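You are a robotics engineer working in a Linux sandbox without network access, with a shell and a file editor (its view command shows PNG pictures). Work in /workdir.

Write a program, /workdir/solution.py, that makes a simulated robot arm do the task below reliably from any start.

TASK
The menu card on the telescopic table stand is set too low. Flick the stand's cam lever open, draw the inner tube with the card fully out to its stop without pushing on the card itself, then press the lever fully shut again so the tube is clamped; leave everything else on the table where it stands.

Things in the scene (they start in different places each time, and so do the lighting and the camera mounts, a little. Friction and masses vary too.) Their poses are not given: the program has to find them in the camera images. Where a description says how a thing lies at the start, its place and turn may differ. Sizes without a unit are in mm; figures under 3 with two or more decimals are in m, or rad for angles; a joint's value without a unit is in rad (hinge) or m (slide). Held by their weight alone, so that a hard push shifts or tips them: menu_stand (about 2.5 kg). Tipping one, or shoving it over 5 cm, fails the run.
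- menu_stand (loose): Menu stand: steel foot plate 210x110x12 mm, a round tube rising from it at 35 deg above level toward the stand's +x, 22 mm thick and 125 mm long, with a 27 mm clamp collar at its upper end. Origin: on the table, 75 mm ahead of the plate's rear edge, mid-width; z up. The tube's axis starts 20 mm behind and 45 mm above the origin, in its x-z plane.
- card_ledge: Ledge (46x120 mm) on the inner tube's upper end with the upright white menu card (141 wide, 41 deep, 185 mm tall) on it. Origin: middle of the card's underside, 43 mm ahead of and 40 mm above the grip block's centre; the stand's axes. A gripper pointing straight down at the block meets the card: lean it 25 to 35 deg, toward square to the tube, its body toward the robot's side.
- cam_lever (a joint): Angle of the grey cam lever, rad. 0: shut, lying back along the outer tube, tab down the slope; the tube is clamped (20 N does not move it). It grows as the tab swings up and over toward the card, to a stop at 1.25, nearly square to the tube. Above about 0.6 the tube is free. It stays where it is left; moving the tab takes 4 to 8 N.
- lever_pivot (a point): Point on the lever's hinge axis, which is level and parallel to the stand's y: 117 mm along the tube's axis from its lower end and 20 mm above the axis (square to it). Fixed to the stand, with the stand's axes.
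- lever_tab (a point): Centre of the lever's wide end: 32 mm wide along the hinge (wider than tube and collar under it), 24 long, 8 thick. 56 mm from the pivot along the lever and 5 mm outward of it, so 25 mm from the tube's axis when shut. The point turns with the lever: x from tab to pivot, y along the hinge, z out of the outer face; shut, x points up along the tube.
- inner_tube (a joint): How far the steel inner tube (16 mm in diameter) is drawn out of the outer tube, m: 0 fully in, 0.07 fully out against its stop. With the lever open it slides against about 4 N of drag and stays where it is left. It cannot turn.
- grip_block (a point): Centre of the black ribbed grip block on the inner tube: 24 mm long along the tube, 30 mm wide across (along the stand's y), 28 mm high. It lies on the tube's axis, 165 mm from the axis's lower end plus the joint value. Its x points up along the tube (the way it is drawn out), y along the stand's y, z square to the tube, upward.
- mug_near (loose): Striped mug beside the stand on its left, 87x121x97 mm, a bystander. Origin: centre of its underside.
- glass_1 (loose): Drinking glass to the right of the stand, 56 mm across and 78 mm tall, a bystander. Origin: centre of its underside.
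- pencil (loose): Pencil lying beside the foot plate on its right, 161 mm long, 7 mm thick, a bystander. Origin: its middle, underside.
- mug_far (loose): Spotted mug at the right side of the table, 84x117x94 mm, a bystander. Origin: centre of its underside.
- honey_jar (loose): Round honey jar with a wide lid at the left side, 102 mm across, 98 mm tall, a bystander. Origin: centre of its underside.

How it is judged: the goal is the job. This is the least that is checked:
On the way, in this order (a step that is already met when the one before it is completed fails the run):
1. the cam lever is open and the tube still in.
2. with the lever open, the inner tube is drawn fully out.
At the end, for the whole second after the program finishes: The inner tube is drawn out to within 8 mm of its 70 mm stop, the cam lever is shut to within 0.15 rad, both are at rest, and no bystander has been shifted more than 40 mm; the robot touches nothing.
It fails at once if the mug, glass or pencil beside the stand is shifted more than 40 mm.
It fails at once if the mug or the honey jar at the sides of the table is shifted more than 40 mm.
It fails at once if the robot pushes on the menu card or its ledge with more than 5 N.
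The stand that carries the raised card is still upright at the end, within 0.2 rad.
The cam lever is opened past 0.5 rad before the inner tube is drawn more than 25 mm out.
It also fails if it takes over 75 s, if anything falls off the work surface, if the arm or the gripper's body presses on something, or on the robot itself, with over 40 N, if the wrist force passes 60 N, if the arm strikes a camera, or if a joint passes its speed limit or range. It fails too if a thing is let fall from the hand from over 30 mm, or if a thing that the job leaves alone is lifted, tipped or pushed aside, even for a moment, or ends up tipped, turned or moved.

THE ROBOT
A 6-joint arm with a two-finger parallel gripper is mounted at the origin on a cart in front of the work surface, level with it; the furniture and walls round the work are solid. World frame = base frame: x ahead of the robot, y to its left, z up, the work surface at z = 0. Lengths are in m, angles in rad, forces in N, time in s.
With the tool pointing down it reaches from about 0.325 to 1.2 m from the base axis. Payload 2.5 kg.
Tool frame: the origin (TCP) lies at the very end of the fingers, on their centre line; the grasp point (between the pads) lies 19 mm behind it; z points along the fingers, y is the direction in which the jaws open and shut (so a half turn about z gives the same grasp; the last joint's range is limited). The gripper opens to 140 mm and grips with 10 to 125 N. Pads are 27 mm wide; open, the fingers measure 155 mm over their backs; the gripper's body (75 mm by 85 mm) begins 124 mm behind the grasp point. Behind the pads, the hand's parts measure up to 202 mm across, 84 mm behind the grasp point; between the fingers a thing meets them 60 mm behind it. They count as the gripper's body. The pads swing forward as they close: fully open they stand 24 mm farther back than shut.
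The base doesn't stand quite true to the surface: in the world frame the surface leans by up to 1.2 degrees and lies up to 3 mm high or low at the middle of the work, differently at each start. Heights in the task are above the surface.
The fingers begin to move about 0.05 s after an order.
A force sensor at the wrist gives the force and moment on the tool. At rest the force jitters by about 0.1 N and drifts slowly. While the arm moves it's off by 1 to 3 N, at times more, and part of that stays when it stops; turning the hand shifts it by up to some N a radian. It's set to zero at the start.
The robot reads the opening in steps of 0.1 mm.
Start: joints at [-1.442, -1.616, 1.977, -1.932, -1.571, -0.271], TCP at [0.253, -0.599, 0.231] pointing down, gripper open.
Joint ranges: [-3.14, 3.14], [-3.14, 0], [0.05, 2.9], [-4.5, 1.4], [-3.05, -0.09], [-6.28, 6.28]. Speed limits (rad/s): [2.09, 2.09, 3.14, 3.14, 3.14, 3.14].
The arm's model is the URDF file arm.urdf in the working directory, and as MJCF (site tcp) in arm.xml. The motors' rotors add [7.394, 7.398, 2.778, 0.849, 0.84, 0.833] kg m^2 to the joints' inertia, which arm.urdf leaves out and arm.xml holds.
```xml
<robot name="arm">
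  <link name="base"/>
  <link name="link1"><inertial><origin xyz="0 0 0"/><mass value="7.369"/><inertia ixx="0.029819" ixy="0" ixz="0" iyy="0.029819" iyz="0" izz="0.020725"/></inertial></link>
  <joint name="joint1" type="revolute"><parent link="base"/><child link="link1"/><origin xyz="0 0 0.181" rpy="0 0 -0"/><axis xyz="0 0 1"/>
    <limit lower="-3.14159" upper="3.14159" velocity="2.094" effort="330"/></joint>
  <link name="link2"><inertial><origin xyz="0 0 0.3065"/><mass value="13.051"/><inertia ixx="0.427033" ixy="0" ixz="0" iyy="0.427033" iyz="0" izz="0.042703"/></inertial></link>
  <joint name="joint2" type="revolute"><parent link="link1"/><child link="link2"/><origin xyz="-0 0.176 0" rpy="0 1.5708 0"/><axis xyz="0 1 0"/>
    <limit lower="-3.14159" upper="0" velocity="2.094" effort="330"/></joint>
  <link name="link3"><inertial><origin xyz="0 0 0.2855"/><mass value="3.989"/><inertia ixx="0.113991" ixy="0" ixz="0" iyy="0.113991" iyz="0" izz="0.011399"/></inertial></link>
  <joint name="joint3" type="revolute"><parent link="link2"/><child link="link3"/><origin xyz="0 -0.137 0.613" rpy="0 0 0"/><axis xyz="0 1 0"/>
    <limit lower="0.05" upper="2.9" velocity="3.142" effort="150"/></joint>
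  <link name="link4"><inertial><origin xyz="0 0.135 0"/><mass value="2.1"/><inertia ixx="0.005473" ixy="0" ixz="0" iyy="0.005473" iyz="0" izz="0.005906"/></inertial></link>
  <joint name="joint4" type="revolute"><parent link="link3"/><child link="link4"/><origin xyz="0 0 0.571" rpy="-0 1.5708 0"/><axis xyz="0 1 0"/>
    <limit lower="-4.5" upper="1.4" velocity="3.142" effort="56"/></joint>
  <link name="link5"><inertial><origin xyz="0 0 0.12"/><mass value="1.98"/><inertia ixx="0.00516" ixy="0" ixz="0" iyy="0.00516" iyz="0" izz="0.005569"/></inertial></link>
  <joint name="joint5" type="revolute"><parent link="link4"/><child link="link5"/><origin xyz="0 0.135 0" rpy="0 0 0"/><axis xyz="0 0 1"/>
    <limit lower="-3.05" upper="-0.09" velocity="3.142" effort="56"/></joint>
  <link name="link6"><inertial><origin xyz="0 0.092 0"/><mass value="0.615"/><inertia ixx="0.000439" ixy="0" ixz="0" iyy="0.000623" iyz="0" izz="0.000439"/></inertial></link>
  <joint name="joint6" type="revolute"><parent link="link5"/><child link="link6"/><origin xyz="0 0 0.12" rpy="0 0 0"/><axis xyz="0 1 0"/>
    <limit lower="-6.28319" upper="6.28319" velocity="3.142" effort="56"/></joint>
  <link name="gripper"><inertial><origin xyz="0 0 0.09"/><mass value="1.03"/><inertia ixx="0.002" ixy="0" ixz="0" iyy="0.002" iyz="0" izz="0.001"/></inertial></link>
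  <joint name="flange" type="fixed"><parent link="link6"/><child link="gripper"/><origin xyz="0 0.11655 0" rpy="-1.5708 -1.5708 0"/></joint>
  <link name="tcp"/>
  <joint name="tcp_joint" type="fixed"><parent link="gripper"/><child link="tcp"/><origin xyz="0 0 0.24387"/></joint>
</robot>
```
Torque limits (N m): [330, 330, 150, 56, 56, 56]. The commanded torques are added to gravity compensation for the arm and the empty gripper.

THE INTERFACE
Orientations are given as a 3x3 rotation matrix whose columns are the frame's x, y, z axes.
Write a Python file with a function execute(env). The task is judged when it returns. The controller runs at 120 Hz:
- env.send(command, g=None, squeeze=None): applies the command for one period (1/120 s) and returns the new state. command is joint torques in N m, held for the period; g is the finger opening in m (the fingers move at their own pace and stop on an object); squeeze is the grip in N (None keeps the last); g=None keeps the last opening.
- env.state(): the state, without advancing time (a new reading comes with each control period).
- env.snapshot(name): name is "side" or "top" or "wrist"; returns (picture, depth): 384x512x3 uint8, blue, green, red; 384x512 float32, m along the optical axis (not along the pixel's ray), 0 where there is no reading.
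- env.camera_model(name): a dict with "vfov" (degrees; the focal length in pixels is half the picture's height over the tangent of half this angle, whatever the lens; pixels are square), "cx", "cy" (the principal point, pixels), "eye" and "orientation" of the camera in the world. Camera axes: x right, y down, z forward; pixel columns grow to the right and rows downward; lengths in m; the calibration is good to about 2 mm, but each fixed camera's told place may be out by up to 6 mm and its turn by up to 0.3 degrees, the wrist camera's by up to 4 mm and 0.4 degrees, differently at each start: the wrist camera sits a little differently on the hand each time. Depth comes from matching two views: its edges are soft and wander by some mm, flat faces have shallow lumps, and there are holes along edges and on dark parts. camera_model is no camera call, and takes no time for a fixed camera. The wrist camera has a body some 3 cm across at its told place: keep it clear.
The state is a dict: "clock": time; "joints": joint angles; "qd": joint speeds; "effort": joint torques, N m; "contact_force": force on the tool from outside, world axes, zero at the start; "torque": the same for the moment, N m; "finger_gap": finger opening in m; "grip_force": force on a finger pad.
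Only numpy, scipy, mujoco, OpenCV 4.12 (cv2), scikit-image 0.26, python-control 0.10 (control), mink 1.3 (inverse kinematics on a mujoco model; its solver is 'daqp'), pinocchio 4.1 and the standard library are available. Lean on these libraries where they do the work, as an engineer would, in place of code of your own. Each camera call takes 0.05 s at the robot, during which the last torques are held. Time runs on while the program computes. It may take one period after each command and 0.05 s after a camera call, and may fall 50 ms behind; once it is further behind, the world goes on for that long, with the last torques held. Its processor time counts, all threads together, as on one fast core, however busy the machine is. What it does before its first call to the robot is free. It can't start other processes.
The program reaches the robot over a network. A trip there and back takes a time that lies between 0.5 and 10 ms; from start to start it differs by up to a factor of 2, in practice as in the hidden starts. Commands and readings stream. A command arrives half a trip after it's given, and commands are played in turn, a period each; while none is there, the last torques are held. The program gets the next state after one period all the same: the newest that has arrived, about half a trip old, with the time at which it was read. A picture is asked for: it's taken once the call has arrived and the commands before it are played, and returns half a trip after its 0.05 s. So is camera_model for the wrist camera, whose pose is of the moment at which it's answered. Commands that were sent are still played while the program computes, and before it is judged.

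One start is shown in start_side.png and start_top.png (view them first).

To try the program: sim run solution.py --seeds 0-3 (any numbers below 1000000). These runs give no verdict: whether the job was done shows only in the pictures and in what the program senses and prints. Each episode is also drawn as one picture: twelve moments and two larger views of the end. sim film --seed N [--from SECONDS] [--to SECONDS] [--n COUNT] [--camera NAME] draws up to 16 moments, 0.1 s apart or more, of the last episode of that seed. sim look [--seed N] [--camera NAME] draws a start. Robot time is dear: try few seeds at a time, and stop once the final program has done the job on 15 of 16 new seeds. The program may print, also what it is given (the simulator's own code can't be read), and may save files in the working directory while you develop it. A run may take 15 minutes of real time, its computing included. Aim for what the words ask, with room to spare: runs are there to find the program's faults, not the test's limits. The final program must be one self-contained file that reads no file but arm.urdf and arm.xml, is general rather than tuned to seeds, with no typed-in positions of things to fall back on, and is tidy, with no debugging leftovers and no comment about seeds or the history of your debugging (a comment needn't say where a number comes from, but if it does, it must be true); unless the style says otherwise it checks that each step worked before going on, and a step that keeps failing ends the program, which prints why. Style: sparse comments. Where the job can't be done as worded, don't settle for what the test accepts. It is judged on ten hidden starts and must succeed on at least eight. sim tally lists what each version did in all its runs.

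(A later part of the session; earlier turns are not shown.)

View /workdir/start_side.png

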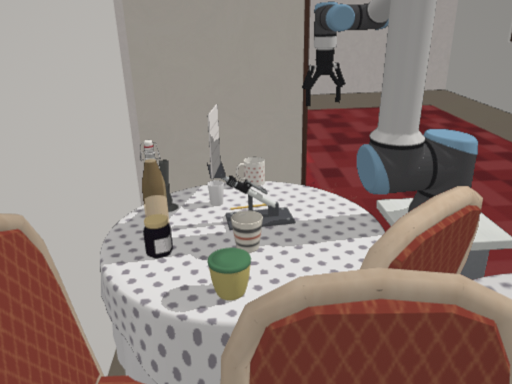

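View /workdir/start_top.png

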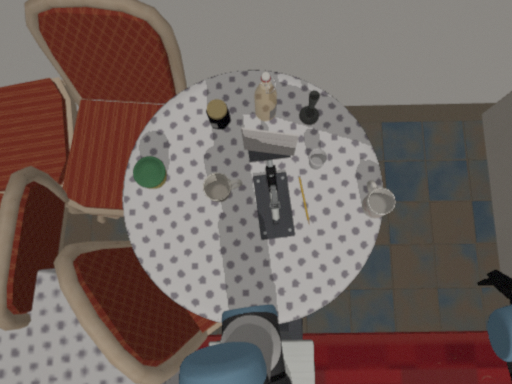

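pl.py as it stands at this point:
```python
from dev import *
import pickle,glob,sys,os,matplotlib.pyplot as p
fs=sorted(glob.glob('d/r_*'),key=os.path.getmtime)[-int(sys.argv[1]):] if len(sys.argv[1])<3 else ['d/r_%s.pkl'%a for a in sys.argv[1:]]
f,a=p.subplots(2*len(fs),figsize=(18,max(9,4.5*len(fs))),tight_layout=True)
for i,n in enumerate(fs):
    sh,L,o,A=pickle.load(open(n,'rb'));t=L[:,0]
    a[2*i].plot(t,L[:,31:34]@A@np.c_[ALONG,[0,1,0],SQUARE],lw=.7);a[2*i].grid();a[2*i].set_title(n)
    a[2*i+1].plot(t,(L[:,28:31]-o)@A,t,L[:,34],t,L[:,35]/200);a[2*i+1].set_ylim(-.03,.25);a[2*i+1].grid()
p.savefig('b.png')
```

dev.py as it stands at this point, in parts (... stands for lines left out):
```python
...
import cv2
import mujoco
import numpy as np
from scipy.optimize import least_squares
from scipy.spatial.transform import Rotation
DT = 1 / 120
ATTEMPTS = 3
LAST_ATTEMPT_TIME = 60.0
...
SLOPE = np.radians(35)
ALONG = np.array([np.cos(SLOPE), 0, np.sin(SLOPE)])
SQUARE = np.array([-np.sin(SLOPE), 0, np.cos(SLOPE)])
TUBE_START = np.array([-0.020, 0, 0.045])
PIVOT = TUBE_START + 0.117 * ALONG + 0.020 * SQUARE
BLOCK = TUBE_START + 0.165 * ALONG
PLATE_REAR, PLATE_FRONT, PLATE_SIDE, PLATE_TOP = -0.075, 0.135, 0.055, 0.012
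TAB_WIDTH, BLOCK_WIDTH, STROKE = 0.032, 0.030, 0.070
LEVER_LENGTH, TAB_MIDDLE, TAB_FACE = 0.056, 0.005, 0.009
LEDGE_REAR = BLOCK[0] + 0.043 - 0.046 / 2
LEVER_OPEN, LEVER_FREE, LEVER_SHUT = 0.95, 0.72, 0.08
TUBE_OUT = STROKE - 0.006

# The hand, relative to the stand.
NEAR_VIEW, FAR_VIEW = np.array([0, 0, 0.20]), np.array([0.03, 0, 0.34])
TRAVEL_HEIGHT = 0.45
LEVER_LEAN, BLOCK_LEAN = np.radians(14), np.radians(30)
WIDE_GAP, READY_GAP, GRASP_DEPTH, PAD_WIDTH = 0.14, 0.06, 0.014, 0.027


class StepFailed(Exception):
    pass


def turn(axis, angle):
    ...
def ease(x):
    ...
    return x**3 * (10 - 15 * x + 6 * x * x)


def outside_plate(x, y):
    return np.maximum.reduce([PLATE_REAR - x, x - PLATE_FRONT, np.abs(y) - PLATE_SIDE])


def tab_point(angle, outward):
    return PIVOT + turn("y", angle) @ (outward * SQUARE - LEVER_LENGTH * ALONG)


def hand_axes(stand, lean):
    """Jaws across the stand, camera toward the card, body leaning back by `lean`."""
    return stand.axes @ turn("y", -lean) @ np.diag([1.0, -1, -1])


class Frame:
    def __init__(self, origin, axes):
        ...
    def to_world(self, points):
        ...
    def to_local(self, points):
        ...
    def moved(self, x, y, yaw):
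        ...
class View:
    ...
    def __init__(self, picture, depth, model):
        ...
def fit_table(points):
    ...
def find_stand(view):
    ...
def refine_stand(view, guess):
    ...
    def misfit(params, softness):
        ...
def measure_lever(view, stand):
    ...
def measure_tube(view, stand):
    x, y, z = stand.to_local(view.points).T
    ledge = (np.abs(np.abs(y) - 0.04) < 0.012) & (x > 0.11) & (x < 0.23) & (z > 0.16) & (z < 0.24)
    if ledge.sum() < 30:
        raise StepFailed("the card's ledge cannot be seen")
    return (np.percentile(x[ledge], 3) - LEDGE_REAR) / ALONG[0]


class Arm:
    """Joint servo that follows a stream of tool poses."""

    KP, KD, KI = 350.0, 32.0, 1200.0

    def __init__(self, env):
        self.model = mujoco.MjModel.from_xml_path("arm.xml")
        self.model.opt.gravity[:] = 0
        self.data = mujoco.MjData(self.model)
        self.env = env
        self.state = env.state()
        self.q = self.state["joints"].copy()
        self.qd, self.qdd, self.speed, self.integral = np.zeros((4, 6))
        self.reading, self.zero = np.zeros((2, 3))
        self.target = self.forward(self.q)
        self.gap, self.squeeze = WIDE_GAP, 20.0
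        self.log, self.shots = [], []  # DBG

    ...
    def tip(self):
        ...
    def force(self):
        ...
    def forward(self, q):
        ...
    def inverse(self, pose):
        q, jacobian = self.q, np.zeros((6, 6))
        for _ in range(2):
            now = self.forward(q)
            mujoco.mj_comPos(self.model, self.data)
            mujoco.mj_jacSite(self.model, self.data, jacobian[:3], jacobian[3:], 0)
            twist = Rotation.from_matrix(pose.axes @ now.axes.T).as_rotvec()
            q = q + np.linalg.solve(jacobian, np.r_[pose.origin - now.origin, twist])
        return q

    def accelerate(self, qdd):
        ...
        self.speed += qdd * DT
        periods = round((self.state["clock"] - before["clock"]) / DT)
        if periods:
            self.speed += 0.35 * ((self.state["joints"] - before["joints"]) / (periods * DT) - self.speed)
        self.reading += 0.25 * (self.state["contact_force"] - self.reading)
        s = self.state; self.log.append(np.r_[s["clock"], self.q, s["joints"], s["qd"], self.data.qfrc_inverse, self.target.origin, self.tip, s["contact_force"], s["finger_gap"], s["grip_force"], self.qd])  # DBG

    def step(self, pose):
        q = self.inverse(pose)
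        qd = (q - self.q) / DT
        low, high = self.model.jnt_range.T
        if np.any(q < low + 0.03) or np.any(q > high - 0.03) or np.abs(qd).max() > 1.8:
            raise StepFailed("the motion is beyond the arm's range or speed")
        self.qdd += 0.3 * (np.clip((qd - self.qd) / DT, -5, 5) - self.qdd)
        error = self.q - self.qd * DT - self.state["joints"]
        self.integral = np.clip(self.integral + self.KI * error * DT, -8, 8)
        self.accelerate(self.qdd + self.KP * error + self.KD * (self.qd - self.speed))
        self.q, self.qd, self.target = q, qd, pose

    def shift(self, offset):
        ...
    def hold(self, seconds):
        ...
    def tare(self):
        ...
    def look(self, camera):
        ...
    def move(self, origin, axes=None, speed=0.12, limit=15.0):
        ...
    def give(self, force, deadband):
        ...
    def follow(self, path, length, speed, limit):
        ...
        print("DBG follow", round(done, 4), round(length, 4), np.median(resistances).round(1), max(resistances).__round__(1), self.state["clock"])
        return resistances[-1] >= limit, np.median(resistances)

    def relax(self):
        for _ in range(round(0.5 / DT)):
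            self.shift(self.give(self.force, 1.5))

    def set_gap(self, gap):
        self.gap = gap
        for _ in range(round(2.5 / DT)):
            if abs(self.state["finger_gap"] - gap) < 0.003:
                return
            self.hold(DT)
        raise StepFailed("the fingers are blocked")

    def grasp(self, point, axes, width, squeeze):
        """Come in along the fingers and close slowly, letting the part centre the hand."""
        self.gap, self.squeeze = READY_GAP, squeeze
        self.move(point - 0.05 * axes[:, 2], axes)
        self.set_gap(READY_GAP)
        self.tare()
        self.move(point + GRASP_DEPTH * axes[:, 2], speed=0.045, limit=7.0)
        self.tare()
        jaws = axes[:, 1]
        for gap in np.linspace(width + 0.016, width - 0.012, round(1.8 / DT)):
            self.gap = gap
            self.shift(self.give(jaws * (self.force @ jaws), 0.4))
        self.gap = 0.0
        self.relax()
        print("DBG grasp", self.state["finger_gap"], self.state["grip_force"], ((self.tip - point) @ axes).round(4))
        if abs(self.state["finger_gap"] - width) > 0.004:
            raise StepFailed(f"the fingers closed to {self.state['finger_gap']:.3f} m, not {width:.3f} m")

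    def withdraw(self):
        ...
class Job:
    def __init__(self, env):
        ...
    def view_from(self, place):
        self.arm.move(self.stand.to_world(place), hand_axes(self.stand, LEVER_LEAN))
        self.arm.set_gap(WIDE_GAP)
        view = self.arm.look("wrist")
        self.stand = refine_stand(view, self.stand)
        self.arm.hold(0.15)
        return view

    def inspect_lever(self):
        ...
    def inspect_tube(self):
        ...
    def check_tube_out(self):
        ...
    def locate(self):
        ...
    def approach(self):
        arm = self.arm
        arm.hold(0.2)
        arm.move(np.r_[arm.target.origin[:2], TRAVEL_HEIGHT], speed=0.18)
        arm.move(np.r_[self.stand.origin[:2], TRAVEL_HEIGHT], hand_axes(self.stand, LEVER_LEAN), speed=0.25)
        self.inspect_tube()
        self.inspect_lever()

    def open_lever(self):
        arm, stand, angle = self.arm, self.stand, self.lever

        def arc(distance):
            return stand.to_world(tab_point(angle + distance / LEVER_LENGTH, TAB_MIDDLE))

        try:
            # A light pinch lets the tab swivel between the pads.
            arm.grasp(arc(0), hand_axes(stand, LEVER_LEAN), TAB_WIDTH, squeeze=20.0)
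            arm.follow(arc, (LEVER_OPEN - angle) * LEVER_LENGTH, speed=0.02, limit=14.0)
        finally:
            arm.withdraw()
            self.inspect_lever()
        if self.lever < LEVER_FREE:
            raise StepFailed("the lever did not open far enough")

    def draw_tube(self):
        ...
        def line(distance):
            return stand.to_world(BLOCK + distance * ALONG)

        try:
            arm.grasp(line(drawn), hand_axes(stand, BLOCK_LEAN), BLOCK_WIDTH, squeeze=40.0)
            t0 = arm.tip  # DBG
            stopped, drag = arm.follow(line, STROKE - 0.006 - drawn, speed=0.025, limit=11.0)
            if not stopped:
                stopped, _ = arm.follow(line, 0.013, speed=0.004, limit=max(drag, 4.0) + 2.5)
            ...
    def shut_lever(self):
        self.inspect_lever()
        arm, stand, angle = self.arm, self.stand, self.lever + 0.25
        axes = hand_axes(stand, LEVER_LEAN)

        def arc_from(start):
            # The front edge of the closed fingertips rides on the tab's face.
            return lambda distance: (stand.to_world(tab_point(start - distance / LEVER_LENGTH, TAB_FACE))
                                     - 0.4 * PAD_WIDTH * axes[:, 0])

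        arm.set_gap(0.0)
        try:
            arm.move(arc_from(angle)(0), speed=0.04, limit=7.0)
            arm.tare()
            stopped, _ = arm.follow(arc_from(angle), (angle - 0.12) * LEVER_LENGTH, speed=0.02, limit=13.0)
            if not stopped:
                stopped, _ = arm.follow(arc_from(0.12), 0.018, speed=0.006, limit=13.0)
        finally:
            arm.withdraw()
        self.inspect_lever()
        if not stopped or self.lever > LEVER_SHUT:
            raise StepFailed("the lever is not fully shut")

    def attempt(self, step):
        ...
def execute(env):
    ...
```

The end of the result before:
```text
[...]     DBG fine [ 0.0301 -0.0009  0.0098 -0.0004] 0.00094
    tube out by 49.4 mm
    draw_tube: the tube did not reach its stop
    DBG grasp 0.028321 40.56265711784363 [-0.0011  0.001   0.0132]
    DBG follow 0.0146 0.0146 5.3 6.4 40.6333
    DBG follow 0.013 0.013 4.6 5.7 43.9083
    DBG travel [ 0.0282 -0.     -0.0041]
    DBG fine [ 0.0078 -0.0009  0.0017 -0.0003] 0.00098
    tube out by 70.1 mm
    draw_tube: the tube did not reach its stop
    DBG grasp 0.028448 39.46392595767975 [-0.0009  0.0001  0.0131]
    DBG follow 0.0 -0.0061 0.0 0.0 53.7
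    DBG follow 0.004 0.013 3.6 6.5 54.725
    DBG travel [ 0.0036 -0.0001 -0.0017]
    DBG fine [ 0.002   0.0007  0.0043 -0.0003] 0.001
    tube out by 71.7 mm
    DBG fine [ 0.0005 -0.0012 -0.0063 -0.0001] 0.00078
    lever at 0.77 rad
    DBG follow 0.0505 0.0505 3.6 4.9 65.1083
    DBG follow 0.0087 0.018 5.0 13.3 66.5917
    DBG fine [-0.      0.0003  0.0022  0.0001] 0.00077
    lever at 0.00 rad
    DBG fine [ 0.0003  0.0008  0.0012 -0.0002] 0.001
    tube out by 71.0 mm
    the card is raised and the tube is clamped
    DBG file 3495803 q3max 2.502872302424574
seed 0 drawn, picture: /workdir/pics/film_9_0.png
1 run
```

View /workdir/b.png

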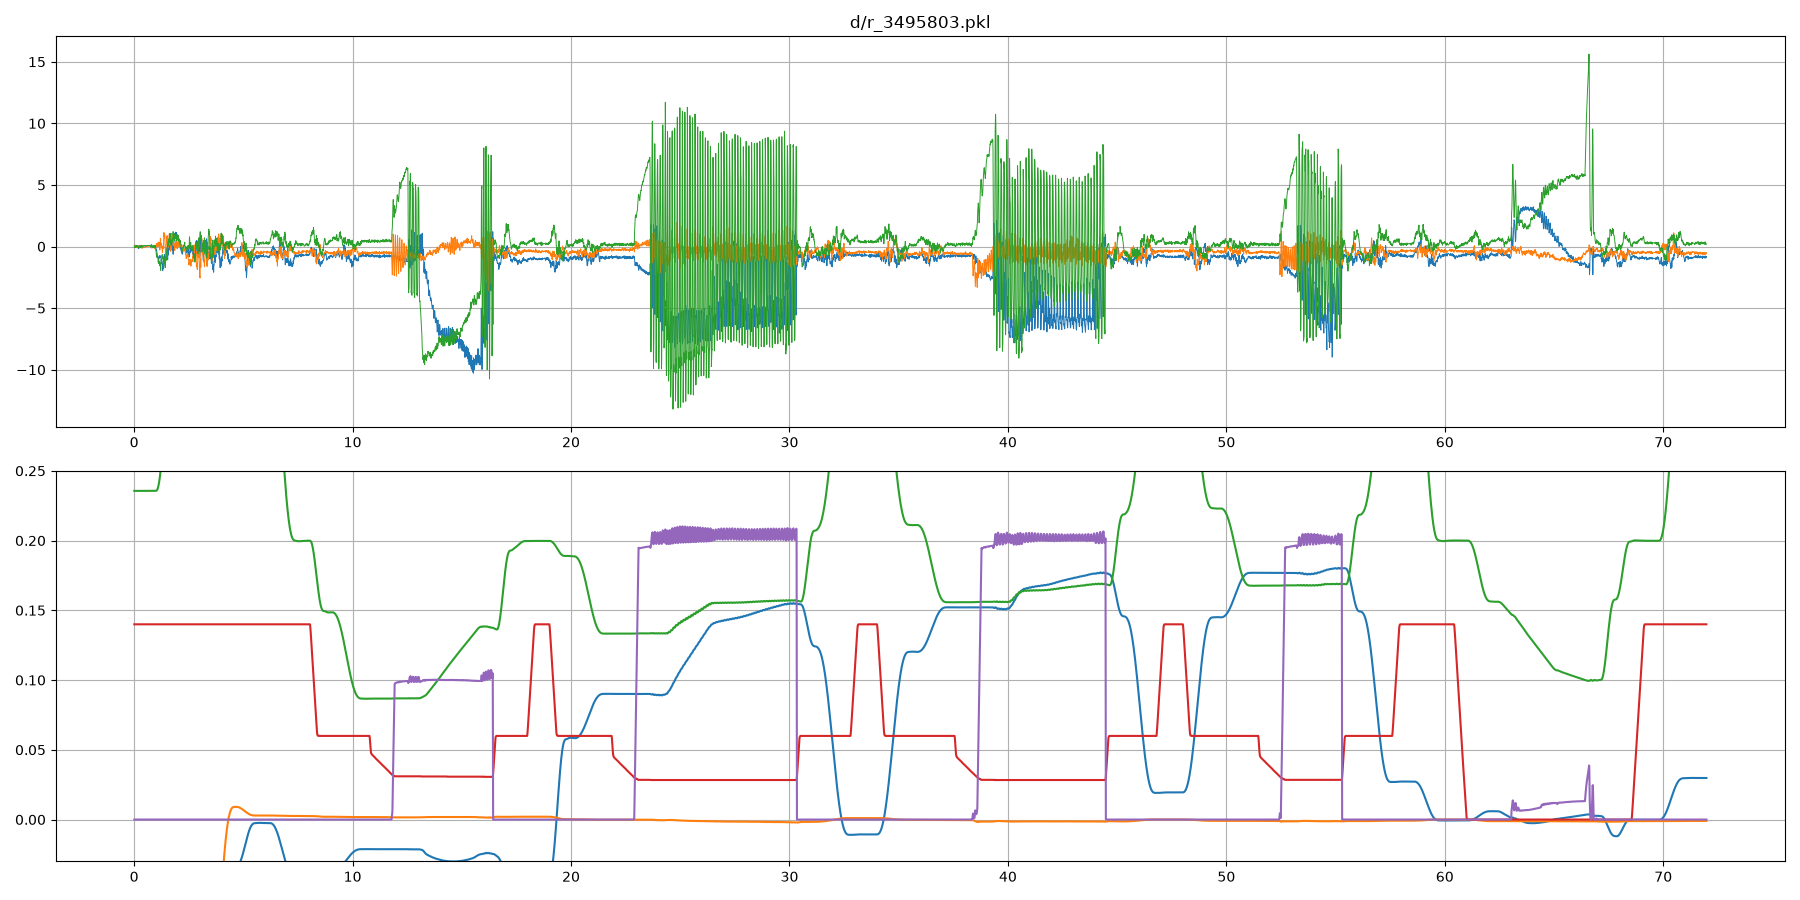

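```bash
cd /workdir; python3 - <<'E'
s=open('dev.py').read()
def sub(a,b,new):
    global s
    i=s.index(a);j=s.index(b,i);s=s[:i]+new+s[j:]
s=s.replace('tool poses."""','tool poses and can go soft along chosen directions."""')
s=s.replace("1200.0\n","1200.0\n    SOFT_KP, SOFT_KD = 10.0, 7.0\n")
s=s.replace("self.speed, self.integral = np.zeros((4, 6))","self.speed, self.integral, self.unloaded = np.zeros((5, 6))\n        self.jacobian, self.yielding = np.zeros((2, 6, 6))")
s=s.replace("q, jacobian = self.q, np.zeros((6, 6))","q, jacobian = self.q, self.jacobian")
s=s.replace("def step(self, pose):",'''def projector(self, directions):
        """Picks out the joint accelerations that push the tool along the given world directions."""
        if len(directions) == 0:
            return np.zeros((6, 6))
        motions = np.array([np.linalg.solve(self.jacobian, np.r_[d, 0, 0, 0]) for d in directions])
        momenta = np.zeros_like(motions)
        for momentum, motion in zip(momenta, motions):
            mujoco.mj_mulM(self.model, self.data, momentum, motion)
        return motions.T @ np.linalg.solve(momenta @ motions.T, momenta)

    def step(self, pose, soft=()):''')
sub("        self.integral = np.clip","    def look",'''        lag = self.qd - self.speed
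        self.yielding = self.projector(soft)
        firm = np.eye(6) - self.yielding
        self.integral = np.clip(self.integral + self.KI * DT * firm @ error, -8, 8)
        self.integral -= self.yielding @ (self.integral - self.unloaded)
        self.accelerate(self.qdd + firm @ (self.KP * error + self.KD * lag)
                        + self.yielding @ (self.SOFT_KP * error + self.SOFT_KD * lag))
        self.q, self.qd, self.target = q, qd, pose

    def settle(self):
        """Take the place that the hand has yielded to as its target."""
        self.q = self.q + self.yielding @ (self.state["joints"] - self.q)
        self.target = self.forward(self.q)

    def hold(self, seconds, soft=()):
        for _ in range(round(seconds / DT)):
            self.step(self.target, soft)

    def relax(self):
        self.hold(0.3, soft=np.eye(3))
        self.settle()

    def tare(self):
        self.hold(0.3)
        samples = []
        for _ in range(24):
            self.hold(DT)
            samples.append(np.r_[self.reading, self.integral])
        self.zero, self.unloaded = np.split(np.mean(samples, axis=0), [3])

''')
sub("    def give","    def set_gap",'''    def follow(self, path, length, speed, limit, spin=np.zeros(3)):
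        """Move parallel to path(distance), soft sideways, until the resistance passes `limit`.

        The hand turns about its grip by `spin` per metre. Returns whether it was stopped,
        and the median resistance on the way.
        """
        start, grip = self.target, self.grip
        done, pace, resistances = 0.0, 0.0, [0.0]
        while done < length and resistances[-1] < limit:
            pace = min(speed, pace + 0.06 * DT, 0.002 + np.sqrt(0.1 * (length - done)))
            done += pace * DT
            tangent = path(done + 1e-4) - path(done)
            tangent /= np.linalg.norm(tangent)
            axes = Rotation.from_rotvec(done * spin).as_matrix() @ start.axes
            self.step(Frame(grip + path(done) - path(0) + GRASP_DEPTH * axes[:, 2], axes),
                      soft=[axes[:, 1], np.cross(axes[:, 1], tangent)])
            resistances.append(-self.force @ tangent)
        self.settle()
        print("DBG follow", round(done, 4), round(length, 4), np.median(resistances).round(1), max(resistances).__round__(1), self.state["clock"])
        return resistances[-1] >= limit, np.median(resistances)

''')
s=s.replace('''    @property
    def force''','''    @property
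    def grip(self):
        return self.target.origin - GRASP_DEPTH * self.target.axes[:, 2]

    @property
    def force''')
sub("    def grasp","        if abs(self.state[\"finger_gap\"] - width)",'''    def straddle(self, point, axes):
        self.gap = READY_GAP
        self.move(point - STANDOFF * axes[:, 2], axes)
        self.set_gap(READY_GAP)
        self.hold(0.15)
        self.move(point + GRASP_DEPTH * axes[:, 2], speed=0.045, limit=7.0)

    def pinch(self, width, squeeze):
        """Close slowly, letting the part centre the hand."""
        self.tare()
        t0 = self.tip  # DBG
        self.squeeze = squeeze
        for gap in np.linspace(width + 0.014, width - 0.008, round(1.4 / DT)):
            self.gap = gap
            self.hold(DT, soft=np.eye(3))
        self.gap = 0.0
        self.relax()
        print("DBG grasp", round(self.state["finger_gap"], 4), round(self.state["grip_force"]), ((self.tip - t0) @ self.target.axes).round(4))
''')
sub("    def open_lever","        finally",'''    def swing_lever(self, angle, swing):
        def arc(distance):
            return self.stand.to_world(lever_point(angle + distance / TAB_RADIUS, TAB_RADIUS, TAB_MIDDLE))

        self.arm.pinch(TAB_WIDTH, squeeze=25.0)
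        stopped, _ = self.arm.follow(arc, swing * TAB_RADIUS, speed=0.018, limit=13.0,
                                     spin=self.stand.axes[:, 1] / TAB_RADIUS)
        if stopped:
            raise StepFailed("the lever resists too much")

    def open_lever(self):
        """Turn the hand with the tab, in as many strokes as the room between robot and card calls for."""
        if self.lever > LEVER_FREE:
            return
        arm, stand = self.arm, self.stand
        tab = stand.to_world(lever_point(self.lever, TAB_RADIUS, TAB_MIDDLE))
        for strokes in range(1, 5):
            swing = (LEVER_OPEN - self.lever) / strokes
            axes = hand_axes(stand, LEAST_LEAN + swing)
            wrist = tab - (WRIST_LENGTH + STANDOFF) * axes[:, 2]
            if swing < 0.6 and np.linalg.norm(wrist[:2]) > WRIST_CLEARANCE:
                break
        try:
            arm.straddle(tab, axes)
            for stroke in range(strokes):
                if stroke:
                    arm.relax()
                    arm.set_gap(TAB_WIDTH + 0.014)
                    arm.move(arm.grip + GRASP_DEPTH * axes[:, 2], axes)
                self.swing_lever(self.lever + stroke * swing, swing)
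''')
sub("        arm, stand, angle = self.arm, self.stand, self.lever + 0.25","        finally",'''        arm, stand, nearly_shut = self.arm, self.stand, min(self.lever, 0.18)
        fingers = arm.target.axes[:, 2]

        def arc_from(angle):
            return lambda distance: stand.to_world(lever_point(angle - distance / TIP_RADIUS, TIP_RADIUS, TAB_FACE))

        arc = arc_from(self.lever)
        arm.set_gap(0.0)
        try:
            arm.move(arc(0) - 0.014 * fingers, speed=0.04, limit=7.0)
            arm.tare()
            arm.follow(lambda distance: distance * fingers, 0.022, speed=0.008, limit=2.5)
            arm.follow(arc, (self.lever - nearly_shut) * TIP_RADIUS, speed=0.025, limit=13.0)
            stopped, _ = arm.follow(arc_from(nearly_shut), 0.025, speed=0.005, limit=13.0)
''')
sub("def tab_point","def hand_axes",'''def lever_point(angle, radius, outward):
    return PIVOT + turn("y", angle) @ (outward * SQUARE - radius * ALONG)


''')
s=s.replace("LEVER_LENGTH, TAB_MIDDLE, TAB_FACE = 0.056,","TAB_RADIUS, TIP_RADIUS, TAB_MIDDLE, TAB_FACE = 0.056, 0.068,").replace("LEVER_LENGTH","TAB_RADIUS")
s=s.replace("LEVER_LEAN, BLOCK_LEAN = ","LEAST_LEAN, VIEW_LEAN, BLOCK_LEAN = np.radians(4), ").replace("LEVER_LEAN","VIEW_LEAN")
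s=s.replace("PAD_WIDTH = 0.14, 0.06, 0.014, 0.027","STANDOFF = 0.14, 0.06, 0.014, 0.04\nWRIST_LENGTH, WRIST_CLEARANCE = 0.36, 0.29").replace("0.95, 0.72, 0.08","1.05, 0.85, 0.08")
s=s.replace("line, 0.013,","line, 0.016,")
open('dev.py','w').write(s)
E
sim run dev.py --seeds 0; python3 pl.py 1; cat > pr.py <<'E'
from dev import *
import pickle,glob,matplotlib.pyplot as p
f,a=p.subplots(2,3,figsize=(18,11),tight_layout=True)
sh,L,o,A=pickle.load(open('d/r_3495803.pkl','rb'));st=find_stand(View(*sh[0][1],sh[0][2]))
for s,ax in zip(sh[1:],a.flat):
    v=View(*s[1],s[2]);st=refine_stand(v,st);P=st.to_local(v.points)
    for k in(abs(abs(P[:,1])-.04)<.012,abs(P[:,1])<.006):ax.plot(P[k,0],P[k,2],'.',ms=2)
    ax.set_xlim(0,.25);ax.set_ylim(.06,.28);ax.grid()
p.savefig('a.png')
E
python3 pr.py >/dev/null
```

View /workdir/b.png

View /workdir/a.png

```text
seed 0: stopped at 25.72 s: the program stopped with an error, or used up its computing time (25.72 s, 0.27 s of it while the program computed)
  peaks (forces smoothed over 0.04 s; joint_speed as a share of its limit): {'wrist_N': 3.79, 'joint_speed': 0.53}
  printed:
    Traceback (most recent call last):
      File "/workdir/dev.py", line 496, in execute
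        if not job.attempt(step):
               ~~~~~~~~~~~^^^^^^
      File "/workdir/dev.py", line 482, in attempt
        step()
        ~~~~^^
      File "/workdir/dev.py", line 445, in draw_tube
        arm.grasp(line(drawn), hand_axes(stand, BLOCK_LEAN), BLOCK_WIDTH, squeeze=40.0)
        ^^^^^^^^^
    AttributeError: 'Arm' object has no attribute 'grasp'. Did you mean: 'grip'?
    DBG coarse 0.7196406 [np.float64(0.5175000000000003), np.float64(-0.04749999999999949), np.float64(-0.3490658503988659)]
    DBG fine [-0.0097  0.0004  0.0166 -0.0002] 0.00101
    tube out by 10.5 mm
    DBG fine [ 0.0007 -0.0005 -0.0031 -0.0001] 0.00079
    lever at 0.00 rad
    DBG grasp 0.0307 25 [ 0.      0.0002 -0.0001]
    DBG follow 0.0294 0.0294 2.7 3.8 14.1083
    DBG grasp 0.0307 25 [-0.001   0.0001  0.0004]
    DBG follow 0.0294 0.0294 1.7 2.8 19.65
    DBG fine [ 0.0002 -0.0002 -0.     -0.0003] 0.00082
    lever at 1.03 rad
    DBG fine [-0.0001  0.0007  0.0008 -0.0004] 0.00098
    tube out by 8.7 mm
seed 0 drawn, picture: /workdir/pics/film_10_0.png
1 run
```

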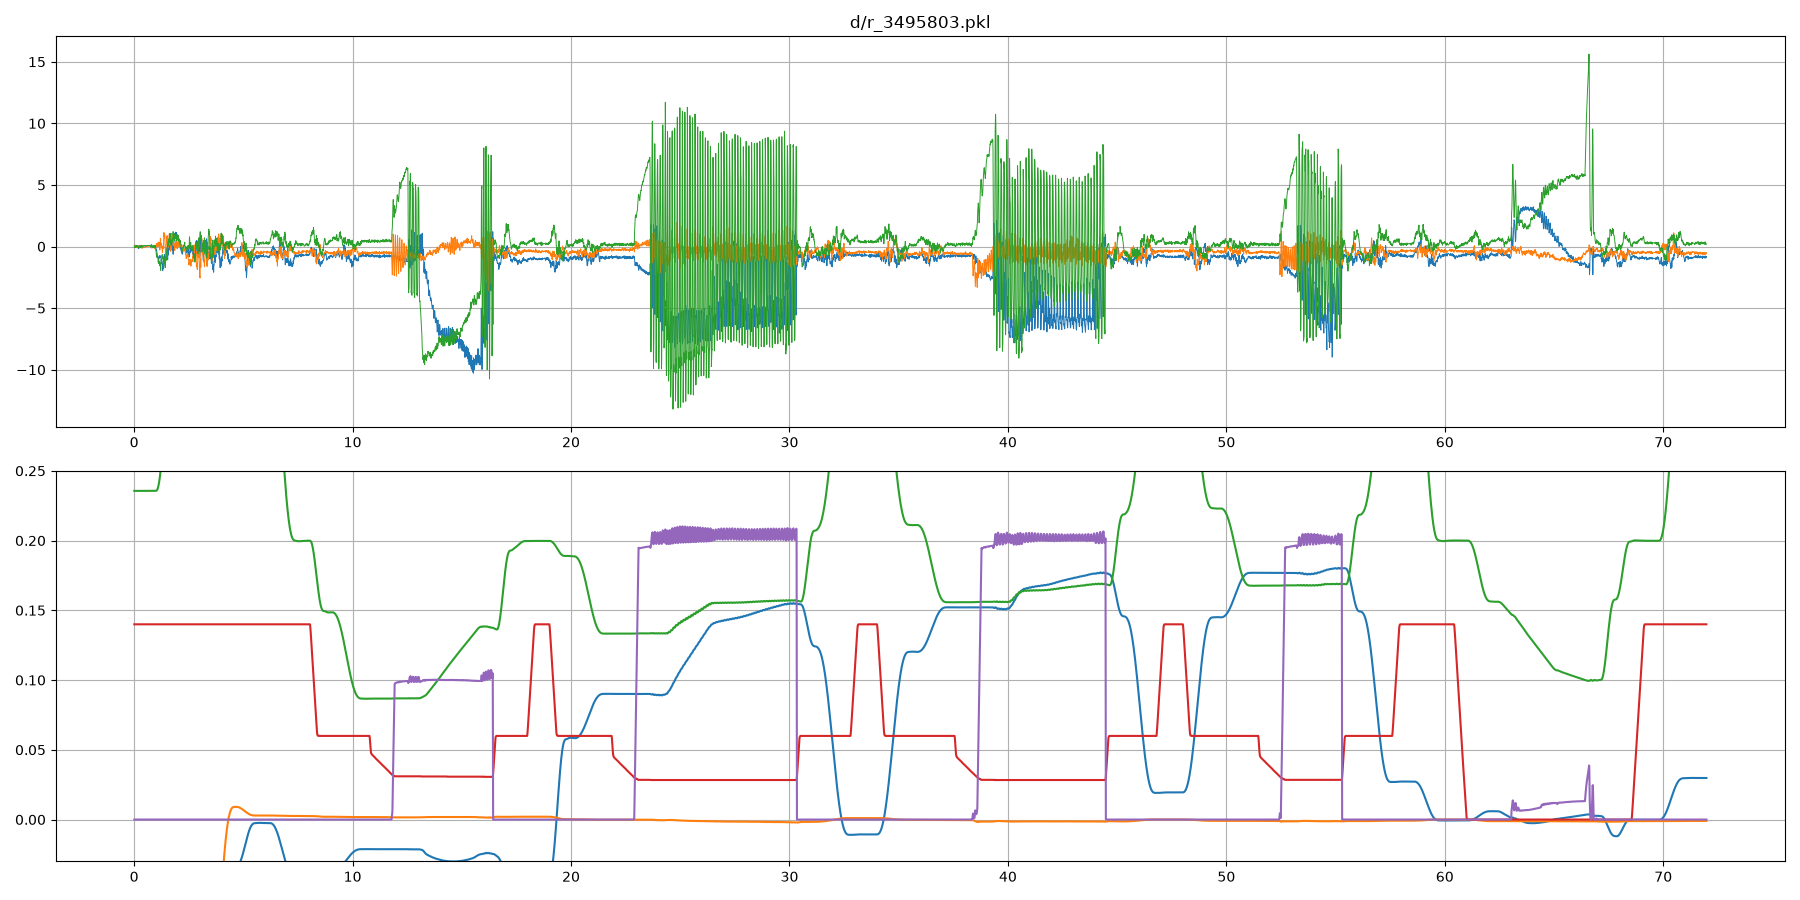

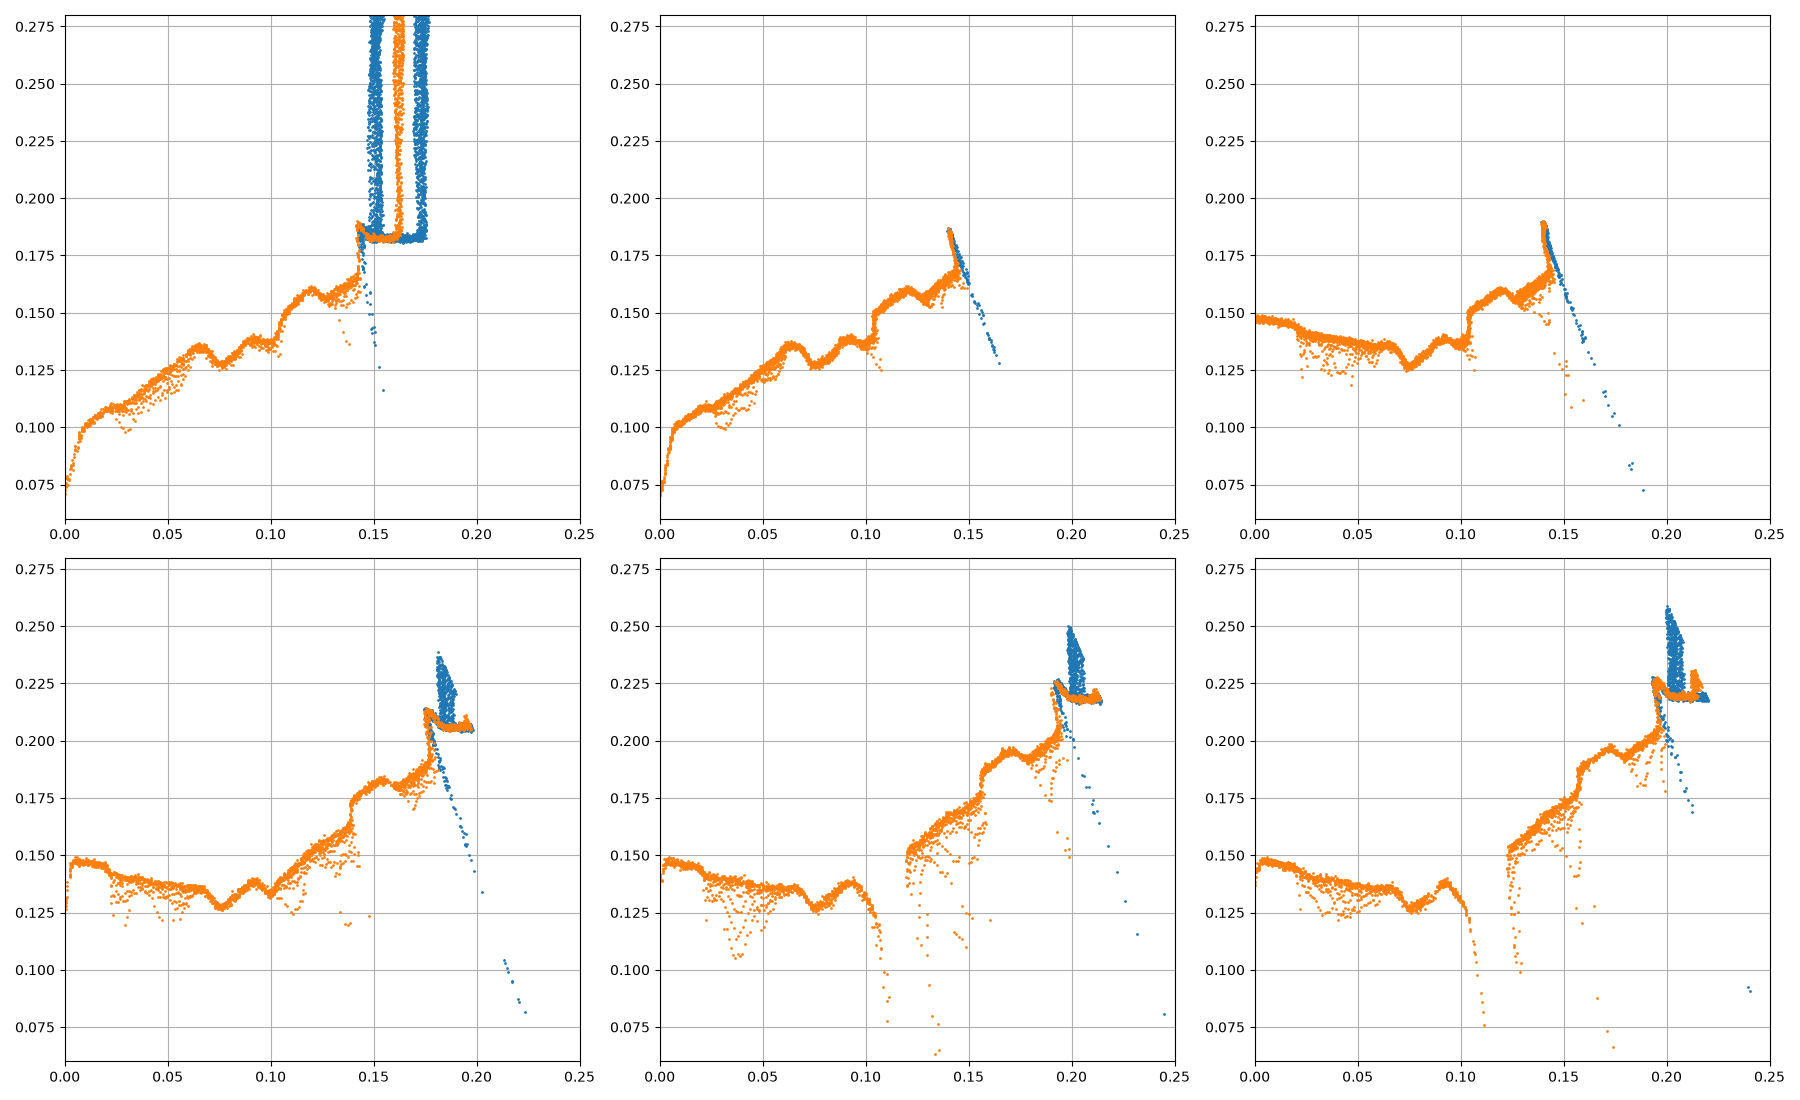

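```bash
cd /workdir; sed -i 's/^            arm.grasp(line(drawn).*/            arm.straddle(line(drawn), hand_axes(stand, BLOCK_LEAN))\n            arm.pinch(BLOCK_WIDTH, squeeze=35.0)/' dev.py; sim run dev.py --seeds 0-2; python3 pl.py 3
```

View /workdir/b.png

```text
seed 0: ran (53.12 s, 0.38 s of it while the program computed)
  peaks (forces smoothed over 0.04 s; joint_speed as a share of its limit): {'wrist_N': 13.6, 'joint_speed': 0.52}
  printed:
    DBG coarse 0.7196406 [np.float64(0.5175000000000003), np.float64(-0.04749999999999949), np.float64(-0.3490658503988659)]
    DBG fine [-0.0094  0.0003  0.0174 -0.0003] 0.00101
    tube out by 10.0 mm
    DBG fine [ 0.0008 -0.0006  0.001  -0.    ] 0.00081
    lever at 0.01 rad
    DBG grasp 0.0306 25 [ 0.      0.0002 -0.0001]
    DBG follow 0.0292 0.0292 2.9 3.7 14.2
    DBG grasp 0.0307 25 [-0.001   0.0001  0.0004]
    DBG follow 0.0292 0.0292 2.0 2.7 19.7167
    DBG fine [ 0.0001  0.0001 -0.0072 -0.0001] 0.00081
    lever at 1.02 rad
    DBG grasp 0.0286 34 [ 0.     -0.     -0.0001]
    DBG follow 0.0541 0.054 5.4 5.8 29.5417
    DBG follow 0.0131 0.016 5.3 7.9 32.8583
    DBG travel [ 0.0666 -0.     -0.0016]
    DBG fine [ 0.0026  0.0004  0.006  -0.0001] 0.00099
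    tube out by 71.5 mm
    DBG fine [ 0.0009 -0.0006 -0.0052  0.0002] 0.00076
    lever at 1.02 rad
    DBG follow 0.0157 0.022 -0.0 2.6 42.1667
    DBG follow 0.0571 0.0571 3.7 4.6 44.7917
    DBG follow 0.009 0.025 4.8 13.2 46.625
    DBG fine [ 0.0001  0.0002  0.0022 -0.    ] 0.00077
    lever at 0.01 rad
    DBG fine [-0.0008  0.0006  0.0012 -0.0003] 0.00097
    tube out by 70.7 mm
    the card is raised and the tube is clamped
    DBG file 3495803 q3max 2.735273959467401
seed 1: ran (64.28 s, 0.19 s of it while the program computed)
  peaks (forces smoothed over 0.04 s; joint_speed as a share of its limit): {'wrist_N': 13.51, 'joint_speed': 0.44}
  printed:
    DBG coarse 0.7235415 [np.float64(0.49750000000000033), np.float64(0.09750000000000064), np.float64(0.3490658503988659)]
    DBG fine [-0.0009 -0.0045 -0.0399 -0.0007] 0.00097
    tube out by 4.0 mm
    DBG fine [ 0.0006 -0.0004  0.0101 -0.0001] 0.00079
    lever at -0.00 rad
    DBG grasp 0.0307 24 [ 0.0002  0.0029 -0.0003]
    DBG follow 0.0295 0.0295 3.3 4.5 14.675
    DBG grasp 0.0307 25 [-0.001   0.0004  0.0001]
    DBG follow 0.0295 0.0295 2.8 3.9 20.2333
    DBG fine [-0.0004 -0.0001  0.0028 -0.0002] 0.0008
    lever at 1.03 rad
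    DBG grasp 0.0286 35 [ 0.0002  0.0026 -0.0004]
    DBG follow 0.06 0.06 5.5 5.9 30.2583
    DBG follow 0.016 0.016 5.6 7.1 34.2917
    DBG travel [ 0.0757  0.     -0.0041]
    DBG fine [ 0.0068  0.0005  0.0031 -0.0006] 0.00098
    tube out by 71.0 mm
    draw_tube: the tube did not reach its stop
    DBG grasp 0.0286 34 [ 0.0002  0.0025 -0.0005]
    DBG follow 0.0 -0.007 0.0 0.0 43.2
    DBG follow 0.0027 0.016 3.1 6.5 43.9083
    DBG travel [ 0.0004 -0.0003 -0.0003]
    DBG fine [ 0.0019 -0.0001  0.0026 -0.0006] 0.00094
    tube out by 70.0 mm
    DBG fine [-0.0006 -0.0005  0.0034 -0.0001] 0.00078
    lever at 1.04 rad
    DBG follow 0.0165 0.022 -0.1 2.9 53.3
    DBG follow 0.0582 0.0582 3.5 4.6 55.975
    DBG follow 0.0089 0.025 4.6 13.1 57.7833
    DBG fine [ 0.0004  0.0002  0.0004 -0.    ] 0.00078
    lever at -0.01 rad
    DBG fine [-0.0002  0.0006 -0.0064 -0.0007] 0.001
    tube out by 70.3 mm
    the card is raised and the tube is clamped
    DBG file 3723232 q3max 2.735319502081695
seed 2: ran (52.08 s, 0.18 s of it while the program computed)
  peaks (forces smoothed over 0.04 s; joint_speed as a share of its limit): {'wrist_N': 13.3, 'joint_speed': 0.57}
  printed:
    DBG coarse 0.73804045 [np.float64(0.5275000000000003), np.float64(-0.10749999999999954), np.float64(-0.8377580409572782)]
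    DBG fine [-0.0065 -0.0053  0.0104 -0.0002] 0.00099
    tube out by 9.7 mm
    DBG fine [ 0.0003 -0.0002 -0.0035  0.0001] 0.00078
    lever at 0.00 rad
    DBG grasp 0.0307 25 [ 0.     -0.0008 -0.0001]
    DBG follow 0.0293 0.0293 1.9 4.0 13.8917
    DBG grasp 0.0307 25 [-0.001  -0.0002  0.0004]
    DBG follow 0.0293 0.0293 1.5 2.9 19.425
    DBG fine [ 0.0002  0.0004 -0.0025  0.0001] 0.00078
    lever at 1.02 rad
    DBG grasp 0.0287 34 [ 0.     -0.0011 -0.0002]
    DBG follow 0.0543 0.0543 5.6 6.0 29.2583
    DBG follow 0.0115 0.016 5.6 8.1 32.175
    DBG travel [ 0.0647 -0.     -0.0006]
    DBG fine [ 0.0008 -0.0004  0.0059 -0.0005] 0.00103
    tube out by 71.8 mm
    DBG fine [ 0.0001  0.0004 -0.007  -0.0002] 0.00078
    lever at 1.03 rad
    DBG follow 0.0134 0.022 -0.0 2.8 41.1833
    DBG follow 0.0576 0.0576 3.7 4.8 43.8333
    DBG follow 0.0086 0.025 4.8 13.0 45.5833
    DBG fine [ 0.0004  0.     -0.001   0.0001] 0.00076
    lever at 0.01 rad
    DBG fine [-0.0004 -0.0003  0.0067 -0.    ] 0.00096
    tube out by 71.6 mm
    the card is raised and the tube is clamped
    DBG file 3300586 q3max 2.6464736717479265
seed 0 drawn, picture: /workdir/pics/film_13_0.png
seed 1 drawn, picture: /workdir/pics/film_13_1.png
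seed 2 drawn, picture: /workdir/pics/film_13_2.png
3 run
```

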